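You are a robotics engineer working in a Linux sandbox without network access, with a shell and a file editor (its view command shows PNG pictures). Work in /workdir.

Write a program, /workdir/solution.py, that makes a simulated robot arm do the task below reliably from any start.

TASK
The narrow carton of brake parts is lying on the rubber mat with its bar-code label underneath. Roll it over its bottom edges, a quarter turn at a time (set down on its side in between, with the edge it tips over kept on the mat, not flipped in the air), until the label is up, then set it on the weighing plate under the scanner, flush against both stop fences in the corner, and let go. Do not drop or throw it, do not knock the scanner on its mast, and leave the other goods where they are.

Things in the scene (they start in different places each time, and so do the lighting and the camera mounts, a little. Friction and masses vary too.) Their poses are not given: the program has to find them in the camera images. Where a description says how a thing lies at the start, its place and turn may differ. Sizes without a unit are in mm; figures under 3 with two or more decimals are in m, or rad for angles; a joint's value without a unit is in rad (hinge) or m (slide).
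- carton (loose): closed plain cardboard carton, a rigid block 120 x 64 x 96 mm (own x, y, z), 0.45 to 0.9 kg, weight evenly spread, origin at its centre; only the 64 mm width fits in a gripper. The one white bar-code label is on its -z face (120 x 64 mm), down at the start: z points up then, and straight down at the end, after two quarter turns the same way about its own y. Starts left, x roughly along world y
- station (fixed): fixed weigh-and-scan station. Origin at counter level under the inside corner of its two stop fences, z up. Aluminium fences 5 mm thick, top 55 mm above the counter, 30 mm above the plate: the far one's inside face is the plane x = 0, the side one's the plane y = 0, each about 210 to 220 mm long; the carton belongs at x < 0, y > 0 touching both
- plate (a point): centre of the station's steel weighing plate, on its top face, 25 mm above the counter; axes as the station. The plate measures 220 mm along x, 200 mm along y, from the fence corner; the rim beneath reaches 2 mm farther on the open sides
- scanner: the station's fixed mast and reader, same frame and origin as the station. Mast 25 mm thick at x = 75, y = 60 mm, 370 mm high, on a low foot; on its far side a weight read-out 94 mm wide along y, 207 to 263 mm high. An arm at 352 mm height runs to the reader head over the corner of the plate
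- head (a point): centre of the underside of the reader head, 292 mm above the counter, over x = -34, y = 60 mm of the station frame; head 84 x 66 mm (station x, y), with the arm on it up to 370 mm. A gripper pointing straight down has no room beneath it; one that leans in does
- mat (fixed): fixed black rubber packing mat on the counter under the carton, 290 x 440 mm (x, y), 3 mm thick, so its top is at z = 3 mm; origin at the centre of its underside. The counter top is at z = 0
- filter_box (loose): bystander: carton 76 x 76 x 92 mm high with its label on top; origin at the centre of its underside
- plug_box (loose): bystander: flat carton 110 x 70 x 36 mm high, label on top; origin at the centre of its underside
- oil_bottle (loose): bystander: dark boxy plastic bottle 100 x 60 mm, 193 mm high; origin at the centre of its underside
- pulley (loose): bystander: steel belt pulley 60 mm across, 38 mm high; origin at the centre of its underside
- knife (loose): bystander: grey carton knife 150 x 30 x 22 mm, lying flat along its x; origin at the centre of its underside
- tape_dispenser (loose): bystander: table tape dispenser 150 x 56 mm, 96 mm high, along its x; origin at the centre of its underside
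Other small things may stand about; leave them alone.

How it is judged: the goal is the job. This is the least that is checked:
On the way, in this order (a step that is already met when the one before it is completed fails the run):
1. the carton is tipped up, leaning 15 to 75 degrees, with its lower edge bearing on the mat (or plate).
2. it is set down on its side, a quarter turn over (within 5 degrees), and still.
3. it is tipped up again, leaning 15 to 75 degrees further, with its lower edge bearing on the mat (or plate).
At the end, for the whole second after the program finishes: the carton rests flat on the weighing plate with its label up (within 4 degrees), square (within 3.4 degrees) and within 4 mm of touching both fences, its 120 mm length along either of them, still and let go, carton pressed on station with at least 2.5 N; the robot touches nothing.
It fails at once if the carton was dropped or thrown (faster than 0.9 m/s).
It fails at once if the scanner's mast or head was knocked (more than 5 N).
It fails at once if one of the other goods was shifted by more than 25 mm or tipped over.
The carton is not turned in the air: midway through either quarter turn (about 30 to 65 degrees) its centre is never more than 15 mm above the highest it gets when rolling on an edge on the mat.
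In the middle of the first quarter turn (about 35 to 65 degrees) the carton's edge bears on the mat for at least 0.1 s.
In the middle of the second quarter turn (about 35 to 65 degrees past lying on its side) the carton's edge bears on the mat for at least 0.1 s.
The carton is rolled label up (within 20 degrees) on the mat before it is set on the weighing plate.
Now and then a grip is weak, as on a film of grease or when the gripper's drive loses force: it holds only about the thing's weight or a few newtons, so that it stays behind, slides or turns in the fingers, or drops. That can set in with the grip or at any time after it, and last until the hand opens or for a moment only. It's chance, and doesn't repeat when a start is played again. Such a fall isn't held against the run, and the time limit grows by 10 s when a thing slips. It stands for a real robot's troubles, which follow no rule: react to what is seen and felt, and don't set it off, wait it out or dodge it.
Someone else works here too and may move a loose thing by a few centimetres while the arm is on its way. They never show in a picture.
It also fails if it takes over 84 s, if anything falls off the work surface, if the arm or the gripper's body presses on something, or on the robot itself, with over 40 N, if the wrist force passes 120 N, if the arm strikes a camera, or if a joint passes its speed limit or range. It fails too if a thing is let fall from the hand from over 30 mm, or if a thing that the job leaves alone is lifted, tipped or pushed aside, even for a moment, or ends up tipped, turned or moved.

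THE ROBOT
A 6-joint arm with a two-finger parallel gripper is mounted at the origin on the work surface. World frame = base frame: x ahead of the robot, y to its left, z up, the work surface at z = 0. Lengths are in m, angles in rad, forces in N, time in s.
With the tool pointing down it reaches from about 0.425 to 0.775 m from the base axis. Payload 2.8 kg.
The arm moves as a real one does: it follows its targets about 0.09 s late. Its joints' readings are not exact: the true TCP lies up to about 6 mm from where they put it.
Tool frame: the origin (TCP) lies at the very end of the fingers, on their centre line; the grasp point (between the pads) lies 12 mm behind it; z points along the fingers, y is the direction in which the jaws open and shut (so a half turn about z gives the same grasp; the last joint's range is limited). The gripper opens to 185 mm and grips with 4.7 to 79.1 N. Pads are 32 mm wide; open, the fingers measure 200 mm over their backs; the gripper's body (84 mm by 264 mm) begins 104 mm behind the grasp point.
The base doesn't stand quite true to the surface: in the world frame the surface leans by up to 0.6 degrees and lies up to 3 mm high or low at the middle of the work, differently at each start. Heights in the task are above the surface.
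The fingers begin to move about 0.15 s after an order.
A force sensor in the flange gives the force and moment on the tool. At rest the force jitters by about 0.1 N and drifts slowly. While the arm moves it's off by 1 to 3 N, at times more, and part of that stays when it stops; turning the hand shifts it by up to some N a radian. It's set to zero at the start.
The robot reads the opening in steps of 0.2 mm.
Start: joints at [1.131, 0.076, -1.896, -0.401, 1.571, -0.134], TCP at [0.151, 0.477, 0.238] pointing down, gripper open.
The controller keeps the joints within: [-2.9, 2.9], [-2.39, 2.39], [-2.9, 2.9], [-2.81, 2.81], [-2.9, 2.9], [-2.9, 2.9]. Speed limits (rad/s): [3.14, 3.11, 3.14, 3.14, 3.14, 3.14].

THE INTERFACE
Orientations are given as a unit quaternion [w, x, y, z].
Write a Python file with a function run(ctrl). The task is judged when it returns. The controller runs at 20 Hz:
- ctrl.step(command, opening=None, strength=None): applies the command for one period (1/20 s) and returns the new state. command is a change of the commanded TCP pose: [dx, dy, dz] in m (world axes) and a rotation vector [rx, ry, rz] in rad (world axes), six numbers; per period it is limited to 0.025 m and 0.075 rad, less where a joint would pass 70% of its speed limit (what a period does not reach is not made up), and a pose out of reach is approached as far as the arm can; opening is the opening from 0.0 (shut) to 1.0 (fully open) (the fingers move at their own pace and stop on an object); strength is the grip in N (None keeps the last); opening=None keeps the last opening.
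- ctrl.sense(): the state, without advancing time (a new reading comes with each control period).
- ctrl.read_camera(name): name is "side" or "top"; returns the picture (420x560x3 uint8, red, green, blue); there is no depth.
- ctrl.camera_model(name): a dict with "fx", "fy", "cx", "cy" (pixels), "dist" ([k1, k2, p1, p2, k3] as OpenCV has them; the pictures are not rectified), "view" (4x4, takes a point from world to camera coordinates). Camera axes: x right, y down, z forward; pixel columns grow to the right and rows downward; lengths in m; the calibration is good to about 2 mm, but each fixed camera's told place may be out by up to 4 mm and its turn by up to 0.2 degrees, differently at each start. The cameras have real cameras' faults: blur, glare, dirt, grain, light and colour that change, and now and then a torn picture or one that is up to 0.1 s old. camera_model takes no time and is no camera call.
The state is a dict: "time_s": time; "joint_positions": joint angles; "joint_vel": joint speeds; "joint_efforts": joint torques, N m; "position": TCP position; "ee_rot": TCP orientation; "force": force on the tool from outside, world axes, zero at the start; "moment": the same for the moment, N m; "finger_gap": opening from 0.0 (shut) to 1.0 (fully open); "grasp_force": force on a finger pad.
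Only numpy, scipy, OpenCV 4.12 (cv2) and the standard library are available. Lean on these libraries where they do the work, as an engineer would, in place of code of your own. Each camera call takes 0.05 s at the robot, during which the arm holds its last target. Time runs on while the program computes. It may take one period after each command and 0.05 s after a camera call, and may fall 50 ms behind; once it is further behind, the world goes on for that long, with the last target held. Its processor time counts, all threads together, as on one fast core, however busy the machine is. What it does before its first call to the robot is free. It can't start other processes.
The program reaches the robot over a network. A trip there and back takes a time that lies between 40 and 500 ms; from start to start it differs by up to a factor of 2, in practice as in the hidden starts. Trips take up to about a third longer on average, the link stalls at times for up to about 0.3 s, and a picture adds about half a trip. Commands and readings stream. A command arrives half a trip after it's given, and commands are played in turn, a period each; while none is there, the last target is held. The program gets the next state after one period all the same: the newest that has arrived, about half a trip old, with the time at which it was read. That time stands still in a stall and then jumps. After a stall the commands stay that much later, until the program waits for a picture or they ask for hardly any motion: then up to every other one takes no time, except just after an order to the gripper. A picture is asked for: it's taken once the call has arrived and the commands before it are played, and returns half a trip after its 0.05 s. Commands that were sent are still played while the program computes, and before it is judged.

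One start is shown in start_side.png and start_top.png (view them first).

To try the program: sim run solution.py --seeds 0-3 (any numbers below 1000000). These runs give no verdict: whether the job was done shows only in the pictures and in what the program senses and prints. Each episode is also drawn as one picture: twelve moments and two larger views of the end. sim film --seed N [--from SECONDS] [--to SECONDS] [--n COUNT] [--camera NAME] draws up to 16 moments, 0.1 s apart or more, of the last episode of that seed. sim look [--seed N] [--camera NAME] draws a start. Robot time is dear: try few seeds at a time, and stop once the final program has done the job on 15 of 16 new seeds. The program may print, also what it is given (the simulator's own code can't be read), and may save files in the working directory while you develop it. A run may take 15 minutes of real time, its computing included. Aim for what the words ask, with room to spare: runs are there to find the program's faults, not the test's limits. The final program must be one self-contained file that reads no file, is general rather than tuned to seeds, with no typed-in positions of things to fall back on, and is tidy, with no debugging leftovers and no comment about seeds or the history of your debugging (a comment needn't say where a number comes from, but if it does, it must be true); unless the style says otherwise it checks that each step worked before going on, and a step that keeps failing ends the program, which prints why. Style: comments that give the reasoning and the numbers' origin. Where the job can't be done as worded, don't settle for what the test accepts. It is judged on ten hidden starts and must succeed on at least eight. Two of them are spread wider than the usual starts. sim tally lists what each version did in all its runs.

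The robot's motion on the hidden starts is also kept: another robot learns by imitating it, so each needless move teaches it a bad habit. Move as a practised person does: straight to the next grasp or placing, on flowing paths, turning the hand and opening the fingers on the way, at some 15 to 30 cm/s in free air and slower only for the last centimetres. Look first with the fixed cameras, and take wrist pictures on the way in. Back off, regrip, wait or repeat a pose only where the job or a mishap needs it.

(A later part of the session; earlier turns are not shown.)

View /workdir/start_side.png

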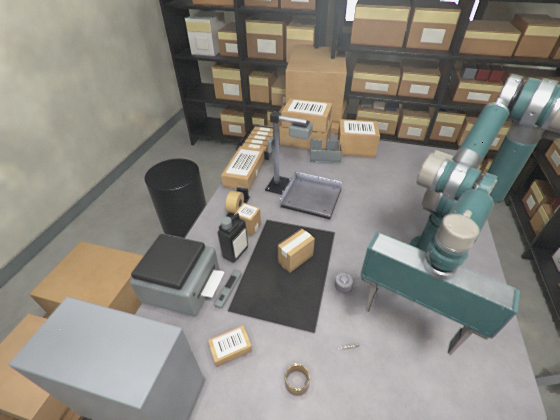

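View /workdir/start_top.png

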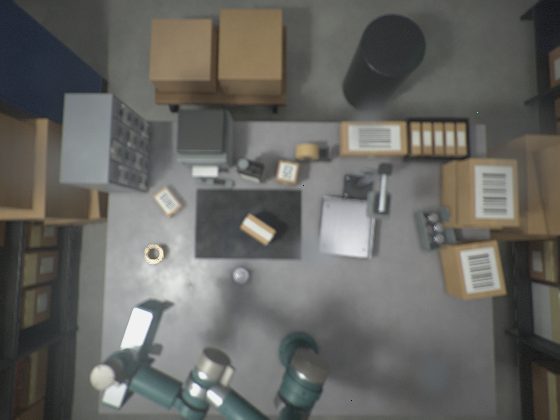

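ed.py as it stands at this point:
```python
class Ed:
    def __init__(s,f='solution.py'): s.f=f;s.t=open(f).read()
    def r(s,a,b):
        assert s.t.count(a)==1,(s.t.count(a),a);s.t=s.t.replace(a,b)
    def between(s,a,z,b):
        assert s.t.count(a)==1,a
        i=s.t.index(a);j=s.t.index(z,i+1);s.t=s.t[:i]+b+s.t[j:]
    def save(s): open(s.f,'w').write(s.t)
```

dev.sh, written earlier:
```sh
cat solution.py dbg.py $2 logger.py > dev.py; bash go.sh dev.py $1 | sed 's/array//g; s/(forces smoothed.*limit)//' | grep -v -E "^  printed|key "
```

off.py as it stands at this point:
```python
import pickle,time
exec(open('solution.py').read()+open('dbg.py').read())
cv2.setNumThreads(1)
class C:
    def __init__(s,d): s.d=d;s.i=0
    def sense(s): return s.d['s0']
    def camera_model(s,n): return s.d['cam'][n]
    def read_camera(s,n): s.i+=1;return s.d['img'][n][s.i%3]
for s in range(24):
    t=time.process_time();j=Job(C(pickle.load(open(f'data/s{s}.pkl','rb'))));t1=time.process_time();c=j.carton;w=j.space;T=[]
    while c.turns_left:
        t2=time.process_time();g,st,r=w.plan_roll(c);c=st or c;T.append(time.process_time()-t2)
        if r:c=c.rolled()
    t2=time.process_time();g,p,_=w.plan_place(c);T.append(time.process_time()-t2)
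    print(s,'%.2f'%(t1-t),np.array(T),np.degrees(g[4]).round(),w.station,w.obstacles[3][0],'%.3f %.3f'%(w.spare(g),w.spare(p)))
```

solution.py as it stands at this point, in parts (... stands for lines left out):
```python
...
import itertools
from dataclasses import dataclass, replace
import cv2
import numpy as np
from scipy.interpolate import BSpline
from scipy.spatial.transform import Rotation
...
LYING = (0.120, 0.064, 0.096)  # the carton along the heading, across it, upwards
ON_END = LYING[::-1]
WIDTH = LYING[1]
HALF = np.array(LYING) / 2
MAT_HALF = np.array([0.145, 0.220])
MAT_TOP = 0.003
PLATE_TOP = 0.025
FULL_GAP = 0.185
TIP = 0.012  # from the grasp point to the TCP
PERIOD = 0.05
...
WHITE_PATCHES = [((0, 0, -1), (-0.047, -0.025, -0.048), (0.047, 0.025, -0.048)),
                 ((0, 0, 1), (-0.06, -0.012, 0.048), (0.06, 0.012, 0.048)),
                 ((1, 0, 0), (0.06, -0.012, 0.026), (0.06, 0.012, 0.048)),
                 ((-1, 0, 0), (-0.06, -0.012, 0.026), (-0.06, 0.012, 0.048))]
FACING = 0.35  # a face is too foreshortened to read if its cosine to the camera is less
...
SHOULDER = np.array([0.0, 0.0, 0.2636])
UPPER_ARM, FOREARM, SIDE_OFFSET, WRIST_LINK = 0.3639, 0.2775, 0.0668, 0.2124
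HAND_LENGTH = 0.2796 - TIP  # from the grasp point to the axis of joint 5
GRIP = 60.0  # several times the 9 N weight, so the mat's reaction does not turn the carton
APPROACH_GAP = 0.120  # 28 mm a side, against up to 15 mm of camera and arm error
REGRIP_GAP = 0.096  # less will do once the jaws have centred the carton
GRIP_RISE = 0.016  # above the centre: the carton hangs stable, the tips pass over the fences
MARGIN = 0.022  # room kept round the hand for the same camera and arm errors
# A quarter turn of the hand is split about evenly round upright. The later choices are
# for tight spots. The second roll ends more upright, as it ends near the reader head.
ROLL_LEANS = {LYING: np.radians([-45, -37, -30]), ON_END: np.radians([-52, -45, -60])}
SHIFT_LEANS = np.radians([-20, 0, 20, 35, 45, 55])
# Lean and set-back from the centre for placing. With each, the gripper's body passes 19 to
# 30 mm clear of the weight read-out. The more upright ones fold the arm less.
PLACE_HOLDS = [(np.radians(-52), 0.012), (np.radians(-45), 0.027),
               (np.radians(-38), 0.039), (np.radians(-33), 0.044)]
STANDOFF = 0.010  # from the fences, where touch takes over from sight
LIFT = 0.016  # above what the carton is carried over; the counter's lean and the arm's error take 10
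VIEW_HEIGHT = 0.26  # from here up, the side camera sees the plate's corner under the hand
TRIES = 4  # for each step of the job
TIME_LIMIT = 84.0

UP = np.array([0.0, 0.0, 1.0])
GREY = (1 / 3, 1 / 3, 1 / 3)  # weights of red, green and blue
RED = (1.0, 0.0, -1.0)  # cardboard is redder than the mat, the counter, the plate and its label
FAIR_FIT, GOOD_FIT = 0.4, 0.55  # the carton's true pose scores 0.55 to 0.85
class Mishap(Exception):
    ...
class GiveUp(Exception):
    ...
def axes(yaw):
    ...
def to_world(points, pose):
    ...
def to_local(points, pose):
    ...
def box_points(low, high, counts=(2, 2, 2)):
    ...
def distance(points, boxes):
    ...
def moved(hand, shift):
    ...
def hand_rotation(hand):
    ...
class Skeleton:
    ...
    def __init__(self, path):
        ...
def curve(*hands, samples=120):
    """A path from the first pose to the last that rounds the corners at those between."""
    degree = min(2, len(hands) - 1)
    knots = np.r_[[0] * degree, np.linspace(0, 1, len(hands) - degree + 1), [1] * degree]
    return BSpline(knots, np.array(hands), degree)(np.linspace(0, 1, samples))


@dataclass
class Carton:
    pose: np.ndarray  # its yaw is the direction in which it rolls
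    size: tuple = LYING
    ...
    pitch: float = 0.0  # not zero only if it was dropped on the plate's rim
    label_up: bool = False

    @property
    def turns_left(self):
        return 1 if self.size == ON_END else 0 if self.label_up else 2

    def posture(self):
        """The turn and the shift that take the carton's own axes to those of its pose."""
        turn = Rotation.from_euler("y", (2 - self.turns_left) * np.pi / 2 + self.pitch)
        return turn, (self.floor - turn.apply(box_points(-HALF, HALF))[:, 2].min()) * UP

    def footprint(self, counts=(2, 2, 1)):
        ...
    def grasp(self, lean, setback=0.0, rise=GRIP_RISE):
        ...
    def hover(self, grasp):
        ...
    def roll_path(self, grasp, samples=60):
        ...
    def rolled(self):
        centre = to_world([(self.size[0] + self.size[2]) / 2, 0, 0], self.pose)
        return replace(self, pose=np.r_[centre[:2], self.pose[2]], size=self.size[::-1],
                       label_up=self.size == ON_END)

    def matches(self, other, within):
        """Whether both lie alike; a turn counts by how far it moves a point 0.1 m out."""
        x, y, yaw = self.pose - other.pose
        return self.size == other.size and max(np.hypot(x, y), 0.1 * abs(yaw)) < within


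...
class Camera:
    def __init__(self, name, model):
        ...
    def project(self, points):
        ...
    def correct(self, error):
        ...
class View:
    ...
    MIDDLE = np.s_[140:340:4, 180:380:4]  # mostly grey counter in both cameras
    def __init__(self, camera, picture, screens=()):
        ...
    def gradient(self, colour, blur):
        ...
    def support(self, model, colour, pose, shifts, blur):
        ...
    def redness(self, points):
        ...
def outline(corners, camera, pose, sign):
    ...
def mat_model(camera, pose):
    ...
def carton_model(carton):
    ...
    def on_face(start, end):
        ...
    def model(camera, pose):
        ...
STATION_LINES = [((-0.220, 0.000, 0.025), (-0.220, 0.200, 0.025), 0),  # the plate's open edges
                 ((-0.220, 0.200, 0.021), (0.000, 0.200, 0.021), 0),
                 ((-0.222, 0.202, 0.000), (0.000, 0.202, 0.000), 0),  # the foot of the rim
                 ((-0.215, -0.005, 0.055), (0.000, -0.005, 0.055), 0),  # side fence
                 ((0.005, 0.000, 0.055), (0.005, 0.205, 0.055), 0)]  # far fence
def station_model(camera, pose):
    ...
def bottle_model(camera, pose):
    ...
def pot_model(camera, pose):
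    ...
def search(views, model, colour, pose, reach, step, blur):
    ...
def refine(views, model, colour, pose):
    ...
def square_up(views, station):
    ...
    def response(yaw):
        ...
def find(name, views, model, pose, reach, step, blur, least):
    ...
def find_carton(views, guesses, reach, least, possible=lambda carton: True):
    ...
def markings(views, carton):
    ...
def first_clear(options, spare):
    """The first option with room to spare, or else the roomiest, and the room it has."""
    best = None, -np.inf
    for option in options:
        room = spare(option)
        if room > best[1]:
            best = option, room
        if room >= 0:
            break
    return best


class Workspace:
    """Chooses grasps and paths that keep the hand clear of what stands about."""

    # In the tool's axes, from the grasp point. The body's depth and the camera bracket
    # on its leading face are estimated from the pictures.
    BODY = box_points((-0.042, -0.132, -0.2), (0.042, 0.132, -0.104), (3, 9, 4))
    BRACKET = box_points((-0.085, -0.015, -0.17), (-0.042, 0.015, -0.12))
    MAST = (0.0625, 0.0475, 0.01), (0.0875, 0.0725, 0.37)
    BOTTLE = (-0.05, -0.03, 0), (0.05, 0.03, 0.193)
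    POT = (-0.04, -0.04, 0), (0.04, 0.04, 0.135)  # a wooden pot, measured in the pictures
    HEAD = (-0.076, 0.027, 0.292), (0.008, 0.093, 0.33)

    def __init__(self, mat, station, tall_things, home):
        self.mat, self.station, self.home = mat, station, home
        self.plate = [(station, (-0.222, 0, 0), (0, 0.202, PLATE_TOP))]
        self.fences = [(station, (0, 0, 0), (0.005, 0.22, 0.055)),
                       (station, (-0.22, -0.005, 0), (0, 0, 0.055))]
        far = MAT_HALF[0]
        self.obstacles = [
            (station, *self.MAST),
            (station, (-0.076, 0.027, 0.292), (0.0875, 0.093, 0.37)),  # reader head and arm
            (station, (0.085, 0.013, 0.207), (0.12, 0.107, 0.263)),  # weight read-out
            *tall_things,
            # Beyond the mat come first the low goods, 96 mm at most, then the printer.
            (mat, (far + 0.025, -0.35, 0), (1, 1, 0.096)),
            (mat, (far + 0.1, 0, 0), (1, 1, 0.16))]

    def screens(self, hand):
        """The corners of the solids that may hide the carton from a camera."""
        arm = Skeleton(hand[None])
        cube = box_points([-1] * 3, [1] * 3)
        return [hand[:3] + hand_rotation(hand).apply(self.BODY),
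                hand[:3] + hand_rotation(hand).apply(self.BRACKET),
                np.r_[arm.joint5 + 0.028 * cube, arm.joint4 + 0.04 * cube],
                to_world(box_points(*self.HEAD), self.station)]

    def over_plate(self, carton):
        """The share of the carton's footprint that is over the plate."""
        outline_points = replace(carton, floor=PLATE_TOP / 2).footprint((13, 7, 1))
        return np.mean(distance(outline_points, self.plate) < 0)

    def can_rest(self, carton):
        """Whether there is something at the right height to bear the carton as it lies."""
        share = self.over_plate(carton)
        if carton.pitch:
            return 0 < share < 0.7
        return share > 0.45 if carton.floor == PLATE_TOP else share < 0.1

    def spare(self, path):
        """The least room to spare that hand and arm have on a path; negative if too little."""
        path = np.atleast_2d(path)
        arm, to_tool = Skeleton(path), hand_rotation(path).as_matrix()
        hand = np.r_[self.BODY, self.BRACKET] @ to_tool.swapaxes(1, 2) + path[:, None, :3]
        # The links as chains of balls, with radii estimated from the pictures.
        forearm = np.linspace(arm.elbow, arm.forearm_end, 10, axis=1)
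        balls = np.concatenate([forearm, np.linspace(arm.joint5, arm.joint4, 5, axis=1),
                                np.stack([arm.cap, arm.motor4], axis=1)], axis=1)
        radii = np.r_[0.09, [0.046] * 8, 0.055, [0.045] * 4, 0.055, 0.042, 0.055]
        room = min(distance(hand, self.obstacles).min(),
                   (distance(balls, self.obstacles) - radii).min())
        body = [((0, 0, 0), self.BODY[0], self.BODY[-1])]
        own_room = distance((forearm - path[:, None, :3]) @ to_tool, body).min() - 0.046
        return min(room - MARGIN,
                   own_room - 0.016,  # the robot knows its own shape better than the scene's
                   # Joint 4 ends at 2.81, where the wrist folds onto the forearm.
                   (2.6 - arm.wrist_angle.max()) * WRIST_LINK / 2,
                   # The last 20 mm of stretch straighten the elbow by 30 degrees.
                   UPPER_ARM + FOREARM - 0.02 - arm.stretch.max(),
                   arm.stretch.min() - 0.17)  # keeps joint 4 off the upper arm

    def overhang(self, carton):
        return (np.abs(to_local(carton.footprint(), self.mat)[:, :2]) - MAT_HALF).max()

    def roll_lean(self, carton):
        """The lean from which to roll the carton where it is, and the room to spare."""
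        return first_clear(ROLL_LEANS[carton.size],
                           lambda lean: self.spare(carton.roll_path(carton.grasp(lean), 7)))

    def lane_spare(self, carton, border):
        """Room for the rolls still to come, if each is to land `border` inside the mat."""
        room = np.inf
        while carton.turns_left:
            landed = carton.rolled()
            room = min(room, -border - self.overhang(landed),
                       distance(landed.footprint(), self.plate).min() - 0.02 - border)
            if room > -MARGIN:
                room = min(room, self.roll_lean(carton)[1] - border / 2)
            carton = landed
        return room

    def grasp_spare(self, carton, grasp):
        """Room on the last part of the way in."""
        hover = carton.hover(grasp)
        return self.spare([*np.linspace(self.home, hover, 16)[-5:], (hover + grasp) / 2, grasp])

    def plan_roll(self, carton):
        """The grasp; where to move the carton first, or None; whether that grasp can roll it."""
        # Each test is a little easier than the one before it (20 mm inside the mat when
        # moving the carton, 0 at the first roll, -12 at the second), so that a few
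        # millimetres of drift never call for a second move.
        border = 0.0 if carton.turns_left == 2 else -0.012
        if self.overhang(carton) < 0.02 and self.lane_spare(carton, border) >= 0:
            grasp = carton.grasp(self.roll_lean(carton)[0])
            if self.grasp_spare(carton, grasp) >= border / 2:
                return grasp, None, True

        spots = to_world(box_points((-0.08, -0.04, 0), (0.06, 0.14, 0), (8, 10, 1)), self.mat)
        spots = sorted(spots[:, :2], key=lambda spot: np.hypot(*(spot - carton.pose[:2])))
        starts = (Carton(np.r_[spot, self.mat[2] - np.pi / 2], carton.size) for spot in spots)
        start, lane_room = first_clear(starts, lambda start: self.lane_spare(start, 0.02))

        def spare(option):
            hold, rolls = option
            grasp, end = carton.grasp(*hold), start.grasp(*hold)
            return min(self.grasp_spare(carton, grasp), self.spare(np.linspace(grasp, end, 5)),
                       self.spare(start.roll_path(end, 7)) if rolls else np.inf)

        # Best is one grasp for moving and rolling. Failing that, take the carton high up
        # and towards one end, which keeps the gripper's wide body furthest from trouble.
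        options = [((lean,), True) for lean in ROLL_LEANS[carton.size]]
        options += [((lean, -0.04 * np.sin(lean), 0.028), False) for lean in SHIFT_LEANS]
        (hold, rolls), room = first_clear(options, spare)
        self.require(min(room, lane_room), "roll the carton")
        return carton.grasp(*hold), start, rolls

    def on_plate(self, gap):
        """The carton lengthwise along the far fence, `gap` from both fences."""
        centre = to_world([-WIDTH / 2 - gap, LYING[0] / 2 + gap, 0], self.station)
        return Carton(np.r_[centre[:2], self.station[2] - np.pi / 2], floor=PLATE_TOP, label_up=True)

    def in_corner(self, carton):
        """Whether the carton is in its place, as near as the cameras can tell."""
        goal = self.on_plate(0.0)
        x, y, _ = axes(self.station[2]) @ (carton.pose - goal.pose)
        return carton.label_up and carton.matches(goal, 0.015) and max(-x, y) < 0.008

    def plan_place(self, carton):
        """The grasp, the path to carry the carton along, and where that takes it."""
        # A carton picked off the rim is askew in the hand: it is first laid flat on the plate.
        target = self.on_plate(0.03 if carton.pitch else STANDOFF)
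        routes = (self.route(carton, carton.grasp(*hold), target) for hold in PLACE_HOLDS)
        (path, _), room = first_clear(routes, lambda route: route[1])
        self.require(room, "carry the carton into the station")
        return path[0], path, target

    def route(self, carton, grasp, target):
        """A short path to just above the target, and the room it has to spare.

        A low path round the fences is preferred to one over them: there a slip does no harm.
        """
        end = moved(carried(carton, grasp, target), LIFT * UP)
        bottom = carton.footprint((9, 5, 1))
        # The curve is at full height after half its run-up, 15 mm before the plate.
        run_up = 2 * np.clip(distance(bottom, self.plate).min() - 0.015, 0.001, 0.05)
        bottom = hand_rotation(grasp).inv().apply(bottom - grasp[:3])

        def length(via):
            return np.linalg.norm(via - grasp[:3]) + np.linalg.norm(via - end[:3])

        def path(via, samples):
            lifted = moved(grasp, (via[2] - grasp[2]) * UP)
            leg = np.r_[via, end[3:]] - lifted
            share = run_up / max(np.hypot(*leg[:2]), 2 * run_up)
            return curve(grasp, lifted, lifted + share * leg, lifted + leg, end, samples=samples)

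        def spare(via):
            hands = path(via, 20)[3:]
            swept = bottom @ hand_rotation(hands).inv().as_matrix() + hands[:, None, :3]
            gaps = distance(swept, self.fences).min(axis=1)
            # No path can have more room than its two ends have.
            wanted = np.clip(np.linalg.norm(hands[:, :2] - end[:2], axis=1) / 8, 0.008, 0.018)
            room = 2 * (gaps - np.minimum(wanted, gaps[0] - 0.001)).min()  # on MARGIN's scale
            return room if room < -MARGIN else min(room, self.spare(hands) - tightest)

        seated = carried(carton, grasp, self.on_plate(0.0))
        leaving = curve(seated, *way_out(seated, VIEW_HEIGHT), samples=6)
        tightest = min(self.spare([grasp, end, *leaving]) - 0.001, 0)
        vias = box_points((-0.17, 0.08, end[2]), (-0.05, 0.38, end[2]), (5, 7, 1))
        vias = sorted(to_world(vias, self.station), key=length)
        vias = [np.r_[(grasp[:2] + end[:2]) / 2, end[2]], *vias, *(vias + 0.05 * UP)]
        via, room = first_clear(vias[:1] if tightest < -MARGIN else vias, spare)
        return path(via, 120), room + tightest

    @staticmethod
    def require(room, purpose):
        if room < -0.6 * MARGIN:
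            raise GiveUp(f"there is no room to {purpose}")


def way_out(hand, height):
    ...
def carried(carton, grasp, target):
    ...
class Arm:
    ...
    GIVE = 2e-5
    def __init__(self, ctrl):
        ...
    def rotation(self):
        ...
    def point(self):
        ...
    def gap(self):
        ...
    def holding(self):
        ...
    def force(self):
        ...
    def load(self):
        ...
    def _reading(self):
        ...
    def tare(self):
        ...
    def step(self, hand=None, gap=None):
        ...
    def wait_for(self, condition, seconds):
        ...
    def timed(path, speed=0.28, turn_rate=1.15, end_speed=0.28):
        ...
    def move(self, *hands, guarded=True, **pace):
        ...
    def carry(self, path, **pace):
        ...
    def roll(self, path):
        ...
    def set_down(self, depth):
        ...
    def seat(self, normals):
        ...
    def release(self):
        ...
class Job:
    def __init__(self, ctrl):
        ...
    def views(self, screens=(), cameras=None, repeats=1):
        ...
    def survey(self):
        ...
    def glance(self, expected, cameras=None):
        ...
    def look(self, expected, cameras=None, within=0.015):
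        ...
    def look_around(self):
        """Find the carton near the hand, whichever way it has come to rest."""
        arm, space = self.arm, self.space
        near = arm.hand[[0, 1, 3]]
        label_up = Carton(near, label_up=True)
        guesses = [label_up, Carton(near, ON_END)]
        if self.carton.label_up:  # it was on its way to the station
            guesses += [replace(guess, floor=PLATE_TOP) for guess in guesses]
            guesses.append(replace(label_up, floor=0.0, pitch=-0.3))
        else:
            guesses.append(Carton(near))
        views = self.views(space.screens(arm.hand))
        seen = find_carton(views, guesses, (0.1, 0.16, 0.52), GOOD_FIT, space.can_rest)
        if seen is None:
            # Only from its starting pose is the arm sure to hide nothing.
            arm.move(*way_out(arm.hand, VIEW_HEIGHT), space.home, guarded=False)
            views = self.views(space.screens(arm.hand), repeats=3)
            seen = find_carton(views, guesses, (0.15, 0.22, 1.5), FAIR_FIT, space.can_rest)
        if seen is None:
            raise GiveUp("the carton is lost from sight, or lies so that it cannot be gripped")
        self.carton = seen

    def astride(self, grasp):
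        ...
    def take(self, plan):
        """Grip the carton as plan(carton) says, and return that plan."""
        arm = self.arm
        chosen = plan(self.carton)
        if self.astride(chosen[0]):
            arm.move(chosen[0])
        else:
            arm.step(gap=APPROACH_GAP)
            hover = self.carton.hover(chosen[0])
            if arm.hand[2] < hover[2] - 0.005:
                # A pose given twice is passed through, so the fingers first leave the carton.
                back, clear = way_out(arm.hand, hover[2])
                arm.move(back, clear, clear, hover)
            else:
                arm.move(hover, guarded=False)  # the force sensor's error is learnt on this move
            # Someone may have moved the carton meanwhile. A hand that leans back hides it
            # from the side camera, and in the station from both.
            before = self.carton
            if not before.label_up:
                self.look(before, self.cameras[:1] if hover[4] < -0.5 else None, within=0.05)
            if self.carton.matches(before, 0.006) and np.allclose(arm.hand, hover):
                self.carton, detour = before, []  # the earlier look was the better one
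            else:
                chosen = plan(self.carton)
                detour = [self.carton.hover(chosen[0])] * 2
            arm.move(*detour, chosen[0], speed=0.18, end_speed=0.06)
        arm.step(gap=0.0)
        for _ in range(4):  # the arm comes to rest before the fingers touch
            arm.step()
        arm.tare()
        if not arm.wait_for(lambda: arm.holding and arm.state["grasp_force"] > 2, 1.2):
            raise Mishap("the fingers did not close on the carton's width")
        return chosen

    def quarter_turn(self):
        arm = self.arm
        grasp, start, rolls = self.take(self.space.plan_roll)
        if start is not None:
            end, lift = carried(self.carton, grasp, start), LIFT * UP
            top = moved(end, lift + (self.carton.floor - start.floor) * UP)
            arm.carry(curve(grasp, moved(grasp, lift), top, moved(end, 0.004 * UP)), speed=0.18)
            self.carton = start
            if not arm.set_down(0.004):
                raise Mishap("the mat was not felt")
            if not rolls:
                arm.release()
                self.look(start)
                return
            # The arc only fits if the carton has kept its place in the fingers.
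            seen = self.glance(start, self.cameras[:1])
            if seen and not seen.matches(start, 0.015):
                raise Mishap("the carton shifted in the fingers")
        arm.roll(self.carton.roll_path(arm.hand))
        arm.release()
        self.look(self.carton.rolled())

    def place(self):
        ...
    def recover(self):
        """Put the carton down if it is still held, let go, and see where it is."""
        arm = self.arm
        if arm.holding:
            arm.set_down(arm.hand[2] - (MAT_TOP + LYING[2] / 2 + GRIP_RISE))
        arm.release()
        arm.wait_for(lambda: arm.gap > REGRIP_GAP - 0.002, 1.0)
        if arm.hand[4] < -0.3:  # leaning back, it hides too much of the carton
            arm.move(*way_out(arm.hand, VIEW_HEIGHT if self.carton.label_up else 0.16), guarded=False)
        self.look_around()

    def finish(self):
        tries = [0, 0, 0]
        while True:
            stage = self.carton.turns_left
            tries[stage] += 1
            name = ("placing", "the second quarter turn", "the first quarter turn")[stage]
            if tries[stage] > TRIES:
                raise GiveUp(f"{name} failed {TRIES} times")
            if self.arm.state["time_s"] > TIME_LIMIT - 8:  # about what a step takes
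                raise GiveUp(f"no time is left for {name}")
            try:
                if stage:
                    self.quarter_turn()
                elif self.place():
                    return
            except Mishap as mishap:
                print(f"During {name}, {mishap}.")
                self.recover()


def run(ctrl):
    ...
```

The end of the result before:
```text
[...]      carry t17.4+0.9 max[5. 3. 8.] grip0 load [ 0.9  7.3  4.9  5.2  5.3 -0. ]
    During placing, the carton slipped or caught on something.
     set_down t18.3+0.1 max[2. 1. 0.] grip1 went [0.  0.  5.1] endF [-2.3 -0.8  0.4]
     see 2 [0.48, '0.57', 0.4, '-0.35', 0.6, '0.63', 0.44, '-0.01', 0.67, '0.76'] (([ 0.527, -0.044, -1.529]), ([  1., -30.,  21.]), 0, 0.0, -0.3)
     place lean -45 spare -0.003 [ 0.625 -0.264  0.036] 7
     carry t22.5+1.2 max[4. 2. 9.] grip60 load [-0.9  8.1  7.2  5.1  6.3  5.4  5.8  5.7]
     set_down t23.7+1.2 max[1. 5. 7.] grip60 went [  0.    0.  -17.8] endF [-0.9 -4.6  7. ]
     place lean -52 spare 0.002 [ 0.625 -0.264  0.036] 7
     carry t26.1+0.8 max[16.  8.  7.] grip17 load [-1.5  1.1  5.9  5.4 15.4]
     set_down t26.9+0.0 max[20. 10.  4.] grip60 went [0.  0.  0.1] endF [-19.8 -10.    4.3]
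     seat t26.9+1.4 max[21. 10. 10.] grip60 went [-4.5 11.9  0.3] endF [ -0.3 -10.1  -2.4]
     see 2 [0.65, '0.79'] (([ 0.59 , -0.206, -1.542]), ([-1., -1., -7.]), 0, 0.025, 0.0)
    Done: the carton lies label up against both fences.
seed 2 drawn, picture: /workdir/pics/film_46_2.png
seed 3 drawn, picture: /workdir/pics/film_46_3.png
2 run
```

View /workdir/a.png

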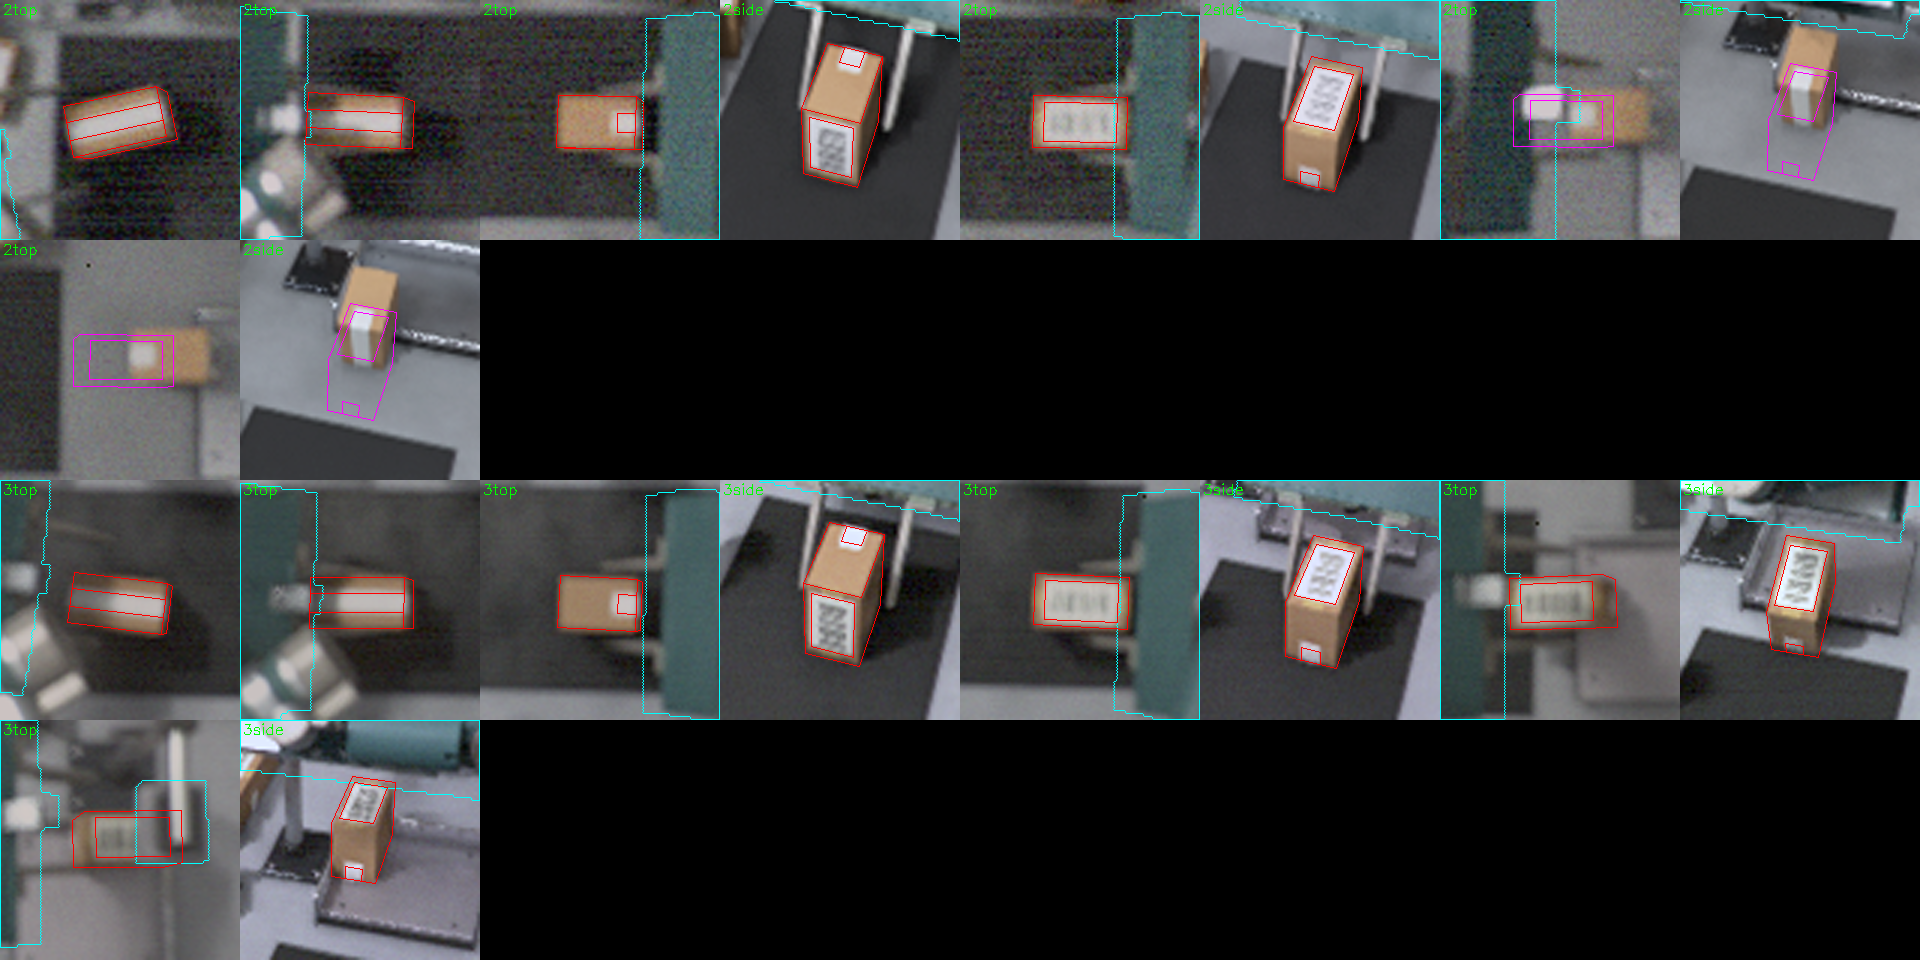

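```bash
cd /workdir; python3 - <<'E'
from ed import Ed
e=Ed()
e.between("    size: tuple = LYING","    def posture",'''    turns: int = 0  # quarter turns from label down; 3 only if a slip has tipped it too far
    floor: float = MAT_TOP
    pitch: float = 0.0  # not zero only if it was dropped on the plate's rim

    @property
    def size(self):
        return ON_END if self.turns % 2 else LYING

    @property
    def label_up(self):
        return self.turns == 2

''')
e.r("(2 - self.turns_left) * np.pi","self.turns * np.pi")
e.r(''' size=self.size[::-1],
                       label_up=self.size == ON_END)''',' turns=(self.turns + 1) % 4)')
e.r("self.size == other.size","self.turns == other.turns")
e.r("        while carton.turns_left:\n","        for _ in range(2 if carton.turns == 0 else 1):\n")
e.r("Room for the rolls still to come,","Room for the next roll or two,")
e.r("carton.turns_left == 2 else","carton.turns == 0 else")
e.r("if self.overhang(carton) < 0.02 and self.lane_spare(carton, border) >= 0:","on_mat = self.overhang(carton) < 0.02 and not carton.pitch\n        if on_mat and self.lane_spare(carton, border) >= 0:")
e.r("np.pi / 2], carton.size) for spot","np.pi / 2], carton.turns) for spot")
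e.r("for lean in ROLL_LEANS[carton.size]]","for lean in ROLL_LEANS[carton.size] if not carton.pitch]")
e.r("floor=PLATE_TOP, label_up=True)","turns=2, floor=PLATE_TOP)")
e.between("        label_up = Carton(near","        views = self.views(space",'''        guesses = [Carton(near, turns) for turns in range(4)]
        if distance(arm.hand[:3] * [1, 1, 0], space.plate) < 0.2:
            guesses += [Carton(near, turns, floor, pitch) for turns in (2, 3)
                        for floor, pitch in ((PLATE_TOP, 0.0), (0.0, RIM_PITCH))]
''')
e.r("TRIES = 4","RIM_PITCH = -0.3  # of a carton with one end on the 25 mm plate: between -0.2 and -0.4\nTRIES = 4")
e.r("tries = [0, 0, 0]","tries = [0] * len(STEPS)")
e.r("stage = self.carton.turns_left","stage = self.carton.turns")
e.r('''("placing", "the second quarter turn", "the first quarter turn")[stage]''',"STEPS[stage]")
e.r("TRIES = 4",'STEPS = ("the first quarter turn", "the second quarter turn", "placing", "righting the carton")\nTRIES = 4')
e.r("                if stage:\n","                if not self.carton.label_up:\n")
e.r("            if not before.label_up:\n","            if self.space.overhang(before) < 0.05:\n")
e.r("VIEW_HEIGHT if self.carton.label_up else 0.16","VIEW_HEIGHT if self.carton.turns > 1 else 0.16")
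e.between("# Lean and set-back","STANDOFF =",'''# Lean and set-back from the centre for placing. With each, the gripper's body passes 19 to
# 33 mm clear of the weight read-out. With the first the carton cannot swing in a weak
# grip; the more upright ones fold the arm less and keep its wrist higher.
PLACE_HOLDS = [(np.radians(lean), setback) for lean, setback in
               ((-57, 0.0), (-52, 0.012), (-45, 0.027), (-38, 0.039), (-33, 0.044))]
''')
e.r("            *tall_things,\n","            *self.fences,\n            *tall_things,\n            (mat, (-1, -1, 0), (1, 1, 0.038)),  # small things, like the pulley, may be anywhere\n")
e.r("        end = moved(carried(carton, grasp, target), LIFT * UP)","        sag = 0.12 * np.hypot(*(grasp[:2] - carton.pose[:2]))  # about 5 mm if held 44 mm off centre\n        end = moved(carried(carton, grasp, target), (LIFT + sag) * UP)")
e.r('''        if askew:
            arm.release()
''','''        if askew:
            self.recover()
''')
e.save()
for f in('dbg.py','off.py','mc.txt'):
    t=open(f).read().replace('while c.turns_left','while not c.label_up').replace('c.turns_left','c.turns');open(f,'w').write(t)
from solution import *
w=Workspace(np.array([.515,.211,0]),np.array([.6,-.35,0]),[],None)
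for h in PLACE_HOLDS:
    g=w.on_plate(0).grasp(*h);print(distance(g[:3]+hand_rotation(g).apply(box_points(w.BODY[0],w.BODY[-1],(9,30,20))),w.obstacles[2:3]).min())
E
OMP_NUM_THREADS=1 python3 - < mc.txt; (cat inj.py; echo 'PLACE_HOLDS=PLACE_HOLDS[2:]') > up.py; bash dev.sh 2 up.py | cut -c1-250; sed -n '/^class Job/,$p' solution.py
```

```text
0.03136667488148841
0.029677746057571747
0.02804111142757509
0.025094024219533103
0.020042397325455732
X there is no room to roll the carton [ 0.594 -0.3    0.083] [0.71  0.197 1.262] [ 0.569  0.267 -2.087]
tight srr-52 0.002 -0.005628890556738462 0.009999999999999985 [ 0.596 -0.257 -0.108] [ 0.435  0.116 -1.587]
X there is no room to roll the carton [ 0.533 -0.404  0.021] [0.713 0.207 1.1  ] [ 0.604  0.123 -1.267]
X there is no room to roll the carton [ 0.632 -0.24  -0.121] [0.715 0.202 0.696] [ 0.568  0.165 -1.47 ]
tight srr-57 0.009 -0.006696162479675152 0.009999999999999953 [ 0.679 -0.355  0.127] [ 0.519  0.072 -1.597]
X there is no room to roll the carton [ 0.48  -0.389  0.026] [0.72  0.177 1.498] [ 0.602  0.142 -1.343]
tight srr-57 0.008 -0.00779096972426617 0.009999999999999948 [ 0.658 -0.347  0.071] [ 0.515  0.073 -1.599]
Counter({'srr-57': 124, 'srr-52': 72, 'srr-45': 28, 'srr-38': 23, 'srr-45T': 11, 'rr-57': 10, 'rr-52': 8, 'rr-38': 5, 'X': 4, 'rr-45': 3, 'srr-52T': 3, 'ssrr-52': 2, 'srr-33T': 1, 'srr-33': 1, 'srr-57T': 1, 'rr-45T': 1, 'ssrr-38': 1, 'ssrr-57': 1, 'ssrr-45T': 1})
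seed 2: stopped at 1.49 s: the program stopped with an error, or used up its computing time (1.49 s, 0.79 s of it while the program computed)
  peaks : {'wrist_N': 0.04, 'joint_speed': 0.0}
    Traceback (most recent call last):
      File "/workdir/dev.py", line 1141, in run
        try: _run(l)
             ~~~~^^^
      File "/workdir/dev.py", line 1056, in run
        Job(ctrl).finish()
        ~~~~~~~~~~~~~~~~^^
      File "/workdir/dev.py", line 1045, in finish
        self.quarter_turn()
        ~~~~~~~~~~~~~~~~~^^
      File "/workdir/dev.py", line 983, in quarter_turn
        grasp, start, rolls = self.take(self.space.plan_roll)
                              ~~~~~~~~~^^^^^^^^^^^^^^^^^^^^^^
      File "/workdir/dev.py", line 954, in take
        arm.step(gap=APPROACH_GAP)
        ~~~~~~~~^^^^^^^^^^^^^^^^^^
      File "/workdir/dev.py", line 1088, in _s
        _st(s,*a,**k);_F.append(np.r_[axes(s.hand[3])@s.force,s.state['grasp_force'],s.load if abs(s.hand[4])>.1 else 0])
        ~~~^^^^^^^^^^
      File "/workdir/dev.py", line 742, in step
        self.state = self.ctrl.step(command, gap / FULL_GAP, GRIP)
                     ~~~~~~~~~~~~~~^^^^^^^^^^^^^^^^^^^^^^^^^^^^^^^
      File "/workdir/dev.py", line 1116, in step
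        k=s.carton.turns_left;y=to_local(s.arm.hand[:3],s.space.station)[1]
          ^^^^^^^^^^^^^^^^^^^
    AttributeError: 'Carton' object has no attribute 'turns_left'
     see 2 [0.7, 0.46, 0.3, 0.84, 0.76, '0.86'] (([ 0.522,  0.337, -1.307]), ([  0., 123., 260.]), 0, 0.003, 0.0)
     INJECT rim
     plan lean -45 [ 0.501  0.334 -1.567] True
1 run
class Job:
    def __init__(self, ctrl):
        self.ctrl = ctrl
        self.cameras = [Camera(name, ctrl.camera_model(name)) for name in ("top", "side")]
        self.arm = Arm(ctrl)
        self.space, self.carton = self.survey()

    def views(self, screens=(), cameras=None, repeats=1):
        """Take pictures; the median of several removes grain and torn rows."""
        views = []
        for camera in cameras or self.cameras:
            pictures = [self.ctrl.read_camera(camera.name) for _ in range(repeats)]
            picture = np.sort(pictures, axis=0)[repeats // 2] if repeats > 1 else pictures[0]
            views.append(View(camera, picture, screens))
        return views

    def survey(self):
        """Find everything while the arm is out of the way."""
        views = self.views(repeats=3)
        # The mat is sought to the robot's left and the station to its right, within reach.
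        mat = find("mat", views, mat_model, (0.55, 0.2, 0),
                   (0.15, 0.2, 0.15), (0.01, 0.01, 0.05), blur=2, least=0.35)
        # Each camera is a few millimetres out. The mat's long, sharp edges show by how
        # much they differ, and both are shifted to their mean.
        mats = [refine([view], mat_model, GREY, mat) for view in views]
        mat = np.mean(mats, axis=0)
        for camera, seen in zip(self.cameras, mats):
            camera.correct((seen - mat)[:2])
        station = find("station", views, station_model, (0.58, -0.33, 0),
                       (0.18, 0.17, 0.42), (0.007, 0.007, 0.06), blur=1.5, least=0.25)
        station = square_up(views, refine(views, station_model, GREY, station))
        # The bottle is the only one of the goods that is tall enough to meet the hand.
        beyond = to_world([MAT_HALF[0] + 0.13, -0.03, 0], mat)
        bottle = find("oil bottle", views, bottle_model, (*beyond[:2], 0),
                      (0.13, 0.2, 1.5), (0.008, 0.008, 0.2), blur=1.5, least=0.1)
        tall_things = [(bottle, *Workspace.BOTTLE)]
        # A pot may stand between the robot and the station, where the wrist dips low.
        pot, score = search(views, pot_model, RED, (*station[:2] / 2, 0),
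                            (0.14, 0.2, 0.75), (0.008, 0.008, 0.25), blur=1.5)
        if score > GOOD_FIT:
            tall_things.append((pot, *Workspace.POT))
        guess = Carton(mat - (0, 0, np.pi / 2))  # it rolls along the mat towards the station
        carton = find_carton(views, [guess], (*MAT_HALF, 1.0), FAIR_FIT)
        if carton is None:
            raise GiveUp("the carton cannot be found on the mat")
        return Workspace(mat, station, tall_things, self.arm.hand), carton

    def glance(self, expected, cameras=None):
        """The carton, if it is seen near where and lying as it is expected."""
        views = self.views(self.space.screens(self.arm.hand), cameras)
        return find_carton(views, [expected], (0.06, 0.06, 0.39), FAIR_FIT)

    def look(self, expected, cameras=None, within=0.015):
        """Update the carton's pose. Anything unexpected gets a second, wider look."""
        seen = self.glance(expected, cameras)
        if seen and seen.matches(expected, within):
            self.carton = seen
        else:
            self.look_around()

    def look_around(self):
        """Find the carton near the hand, whichever way it has come to rest."""
        arm, space = self.arm, self.space
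        near = arm.hand[[0, 1, 3]]
        guesses = [Carton(near, turns) for turns in range(4)]
        if distance(arm.hand[:3] * [1, 1, 0], space.plate) < 0.2:
            guesses += [Carton(near, turns, floor, pitch) for turns in (2, 3)
                        for floor, pitch in ((PLATE_TOP, 0.0), (0.0, RIM_PITCH))]
        views = self.views(space.screens(arm.hand))
        seen = find_carton(views, guesses, (0.1, 0.16, 0.52), GOOD_FIT, space.can_rest)
        if seen is None:
            # Only from its starting pose is the arm sure to hide nothing.
            arm.move(*way_out(arm.hand, VIEW_HEIGHT), space.home, guarded=False)
            views = self.views(space.screens(arm.hand), repeats=3)
            seen = find_carton(views, guesses, (0.15, 0.22, 1.5), FAIR_FIT, space.can_rest)
        if seen is None:
            raise GiveUp("the carton is lost from sight, or lies so that it cannot be gripped")
        self.carton = seen

    def astride(self, grasp):
        """Whether the open fingers are already on either side of the carton."""
        ahead, aside, above = axes(grasp[3]) @ (self.arm.hand - grasp)[:3]
        skew = abs(self.arm.hand[3] - grasp[3])
        return abs(ahead) < 0.08 and abs(aside) < 0.014 and -0.03 < above < 0.05 and skew < 0.15

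    def take(self, plan):
        """Grip the carton as plan(carton) says, and return that plan."""
        arm = self.arm
        chosen = plan(self.carton)
        if self.astride(chosen[0]):
            arm.move(chosen[0])
        else:
            arm.step(gap=APPROACH_GAP)
            hover = self.carton.hover(chosen[0])
            if arm.hand[2] < hover[2] - 0.005:
                # A pose given twice is passed through, so the fingers first leave the carton.
                back, clear = way_out(arm.hand, hover[2])
                arm.move(back, clear, clear, hover)
            else:
                arm.move(hover, guarded=False)  # the force sensor's error is learnt on this move
            # Someone may have moved the carton meanwhile. A hand that leans back hides it
            # from the side camera, and in the station from both.
            before = self.carton
            if self.space.overhang(before) < 0.05:
                self.look(before, self.cameras[:1] if hover[4] < -0.5 else None, within=0.05)
            if self.carton.matches(before, 0.006) and np.allclose(arm.hand, hover):
                self.carton, detour = before, []  # the earlier look was the better one
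            else:
                chosen = plan(self.carton)
                detour = [self.carton.hover(chosen[0])] * 2
            arm.move(*detour, chosen[0], speed=0.18, end_speed=0.06)
        arm.step(gap=0.0)
        for _ in range(4):  # the arm comes to rest before the fingers touch
            arm.step()
        arm.tare()
        if not arm.wait_for(lambda: arm.holding and arm.state["grasp_force"] > 2, 1.2):
            raise Mishap("the fingers did not close on the carton's width")
        return chosen

    def quarter_turn(self):
        arm = self.arm
        grasp, start, rolls = self.take(self.space.plan_roll)
        if start is not None:
            end, lift = carried(self.carton, grasp, start), LIFT * UP
            top = moved(end, lift + (self.carton.floor - start.floor) * UP)
            arm.carry(curve(grasp, moved(grasp, lift), top, moved(end, 0.004 * UP)), speed=0.18)
            self.carton = start
            if not arm.set_down(0.004):
                raise Mishap("the mat was not felt")
            if not rolls:
                arm.release()
                self.look(start)
                return
            # The arc only fits if the carton has kept its place in the fingers.
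            seen = self.glance(start, self.cameras[:1])
            if seen and not seen.matches(start, 0.015):
                raise Mishap("the carton shifted in the fingers")
        arm.roll(self.carton.roll_path(arm.hand))
        arm.release()
        self.look(self.carton.rolled())

    def place(self):
        """Seat the carton in the corner, and tell whether it is seen there afterwards."""
        arm, space = self.arm, self.space
        _, path, target = self.take(space.plan_place)
        askew = self.carton.pitch != 0
        arm.carry(path, speed=0.24, end_speed=0.03)
        self.carton = target
        if not arm.set_down(LIFT):
            raise Mishap("the plate was not felt")
        if askew:
            self.recover()
            return False
        arm.seat(axes(space.station[2])[:2] * [[-1], [1]])
        arm.release()
        self.carton = goal = space.on_plate(0.0)
        arm.move(*way_out(arm.hand, VIEW_HEIGHT), speed=0.24, guarded=False)
        self.look(goal)
        return space.in_corner(self.carton)

    def recover(self):
        """Put the carton down if it is still held, let go, and see where it is."""
        arm = self.arm
        if arm.holding:
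            arm.set_down(arm.hand[2] - (MAT_TOP + LYING[2] / 2 + GRIP_RISE))
        arm.release()
        arm.wait_for(lambda: arm.gap > REGRIP_GAP - 0.002, 1.0)
        if arm.hand[4] < -0.3:  # leaning back, it hides too much of the carton
            arm.move(*way_out(arm.hand, VIEW_HEIGHT if self.carton.turns > 1 else 0.16), guarded=False)
        self.look_around()

    def finish(self):
        tries = [0] * len(STEPS)
        while True:
            stage = self.carton.turns
            tries[stage] += 1
            name = STEPS[stage]
            if tries[stage] > TRIES:
                raise GiveUp(f"{name} failed {TRIES} times")
            if self.arm.state["time_s"] > TIME_LIMIT - 8:  # about what a step takes
                raise GiveUp(f"no time is left for {name}")
            try:
                if not self.carton.label_up:
                    self.quarter_turn()
                elif self.place():
                    return
            except Mishap as mishap:
                print(f"During {name}, {mishap}.")
                self.recover()


def run(ctrl):
    cv2.setNumThreads(1)  # the time of all threads counts
    try:
        Job(ctrl).finish()
        print("Done: the carton lies label up against both fences.")
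    except (GiveUp, Mishap) as reason:
        print(f"Stopped: {reason}.")
```

```bash
cd /workdir; sed -i 's/k=s.carton.turns_left/k=2-s.carton.turns/' inj.py; python3 - <<'E'
from ed import Ed
e=Ed()
e.r("[-20, 0, 20, 35, 45, 55]","[-45, -55, -33, -20, 0, 20, 35, 45, 55]")
e.r("passes 19 to\n# 33 mm","passes 20 to\n# 31 mm")
e.r('''    def require(room, purpose):
        if room < -0.6 * MARGIN:''','''    def require(room, purpose):
        """In a tight spot most of the margin may be spent, as the obstacles are drawn large."""
        if room < -0.8 * MARGIN:''')
e.r('''            if self.carton.matches(before, 0.006) and''','''            if self.carton.turns != before.turns:
                raise Mishap("the carton turned out to lie another way up")
            if self.carton.matches(before, 0.006) and''')
e.r('''            arm.move(*way_out(arm.hand, VIEW_HEIGHT if self.carton.turns > 1 else 0.16), guarded=False)''','''            height = VIEW_HEIGHT if self.carton.turns > 1 else self.carton.hover(arm.hand)[2]
            arm.move(*way_out(arm.hand, height), guarded=False)''')
e.save()
E
OMP_NUM_THREADS=1 python3 - < mc.txt; (cat inj.py; echo 'PLACE_HOLDS=PLACE_HOLDS[2:]') > up.py; bash dev.sh 2 up.py | cut -c1-250
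```

```text
tight srr-52 0.002 -0.005628890556738462 0.009999999999999985 [ 0.596 -0.257 -0.108] [ 0.435  0.116 -1.587]
Counter({'srr-57': 127, 'srr-52': 73, 'srr-45': 24, 'srr-38': 20, 'rr-57': 14, 'srr-45T': 14, 'rr-52': 10, 'rr-45': 5, 'rr-38': 4, 'srr-52T': 3, 'ssrr-57': 3, 'ssrr-52': 1, 'ssrr-38': 1, 'srr-33T': 1})
seed 2: ran (29.74 s, 1.35 s of it while the program computed)
  peaks : {'wrist_N': 40.87, 'joint_speed': 0.54}; upsets: ['carton was moved 19 mm at 2.4 s']
     see 2 [0.7, 0.46, 0.3, 0.84, 0.76, '0.86'] (([ 0.522,  0.337, -1.307]), ([  0., 123., 260.]), 0, 0.003, 0.0)
     INJECT rim
     plan lean -45 [ 0.501  0.334 -1.567] True
     see 1 [0.68, '0.79'] (([ 0.54 ,  0.329, -1.314]), ([18., -9., -7.]), 0, 0.003, 0.0)
     plan lean -45 [ 0.501  0.334 -1.567] True
     carry t4.7+0.6 max[2. 4. 9.] grip60 load [-3.8  4.9  4.2  5. ]
     set_down t5.3+0.5 max[ 8.  6. 11.] grip60 went [ 0.   0.  -2.6] endF [ 8.1 -5.7 11.2]
     see 1 [0.63, '0.77'] (([ 0.51 ,  0.337, -1.548]), ([ 8.,  3., 19.]), 0, 0.003, 0.0)
     roll t5.8+2.6 max[ 8.  6. 11.] grip60 shift [-0.2 -0.5 -1.8] Fz [ 9. 10. -1.  4. 11. 10.  8. -1.  6. 10.  5.  3.]
     see 2 [0.75, '0.84'] (([ 0.508,  0.227, -1.586]), ([  6.,   1., -19.]), 1, 0.003, 0.0)
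     plan lean -52 None True
     roll t11.2+2.4 max[ 6.  8. 18.] grip60 shift [-2.1 -0.6 -2.1] Fz [-6.  5.  3.  9. 11. 13. 11.  2.  8. 13.  5.  6.]
     see 2 [0.65, '0.81'] (([ 0.513,  0.121, -1.579]), ([6., 3., 7.]), 2, 0.003, 0.0)
     place lean -45 spare -0.002 [ 0.598 -0.393  0.005] 10
     weak at 17.3583
     carry t16.3+1.7 max[4. 3. 9.] grip0 load [ 5.7  7.8  5.3  5.3  5.9  6.2  5.6  4.9  6.3  5.3 -0.5]
    During placing, the carton slipped or caught on something.
     set_down t18.0+0.2 max[3. 1. 1.] grip0 went [0.  0.  3.7] endF [ 2.1  0.8 -0.3]
     see 2 [0.52, '-0.15', 0.48, '0.53', 0.77, '0.82', 0.51, '0.48', 0.76, '0.84', 0.61, '0.59', 0.54, '-0.06', 0.55, '0.43'] (([ 0.549, -0.1  , -1.553]), ([ 4., 32., 14.]), 2, 0.003, 0.0)
     place lean -38 spare 0.008 [ 0.598 -0.393  0.005] 10
     carry t22.9+1.6 max[4. 4. 8.] grip60 load [1.5 8.6 4.9 6.4 6.7 6.4 6.5 6.2 5.5 5.8]
     set_down t24.5+1.2 max[2. 3. 6.] grip60 went [  0.    0.  -17.7] endF [-2.4 -3.4  6.2]
     seat t25.7+1.2 max[31. 24. 13.] grip60 went [6.7 4.2 0.2] endF [-30.9 -24.   12.8]
     see 2 [0.62, '0.79'] (([ 0.563, -0.328, -1.587]), ([ -2.,   5., -21.]), 2, 0.025, 0.0)
    Done: the carton lies label up against both fences.
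seed 2 drawn, picture: /workdir/pics/film_48_2.png
1 run
```

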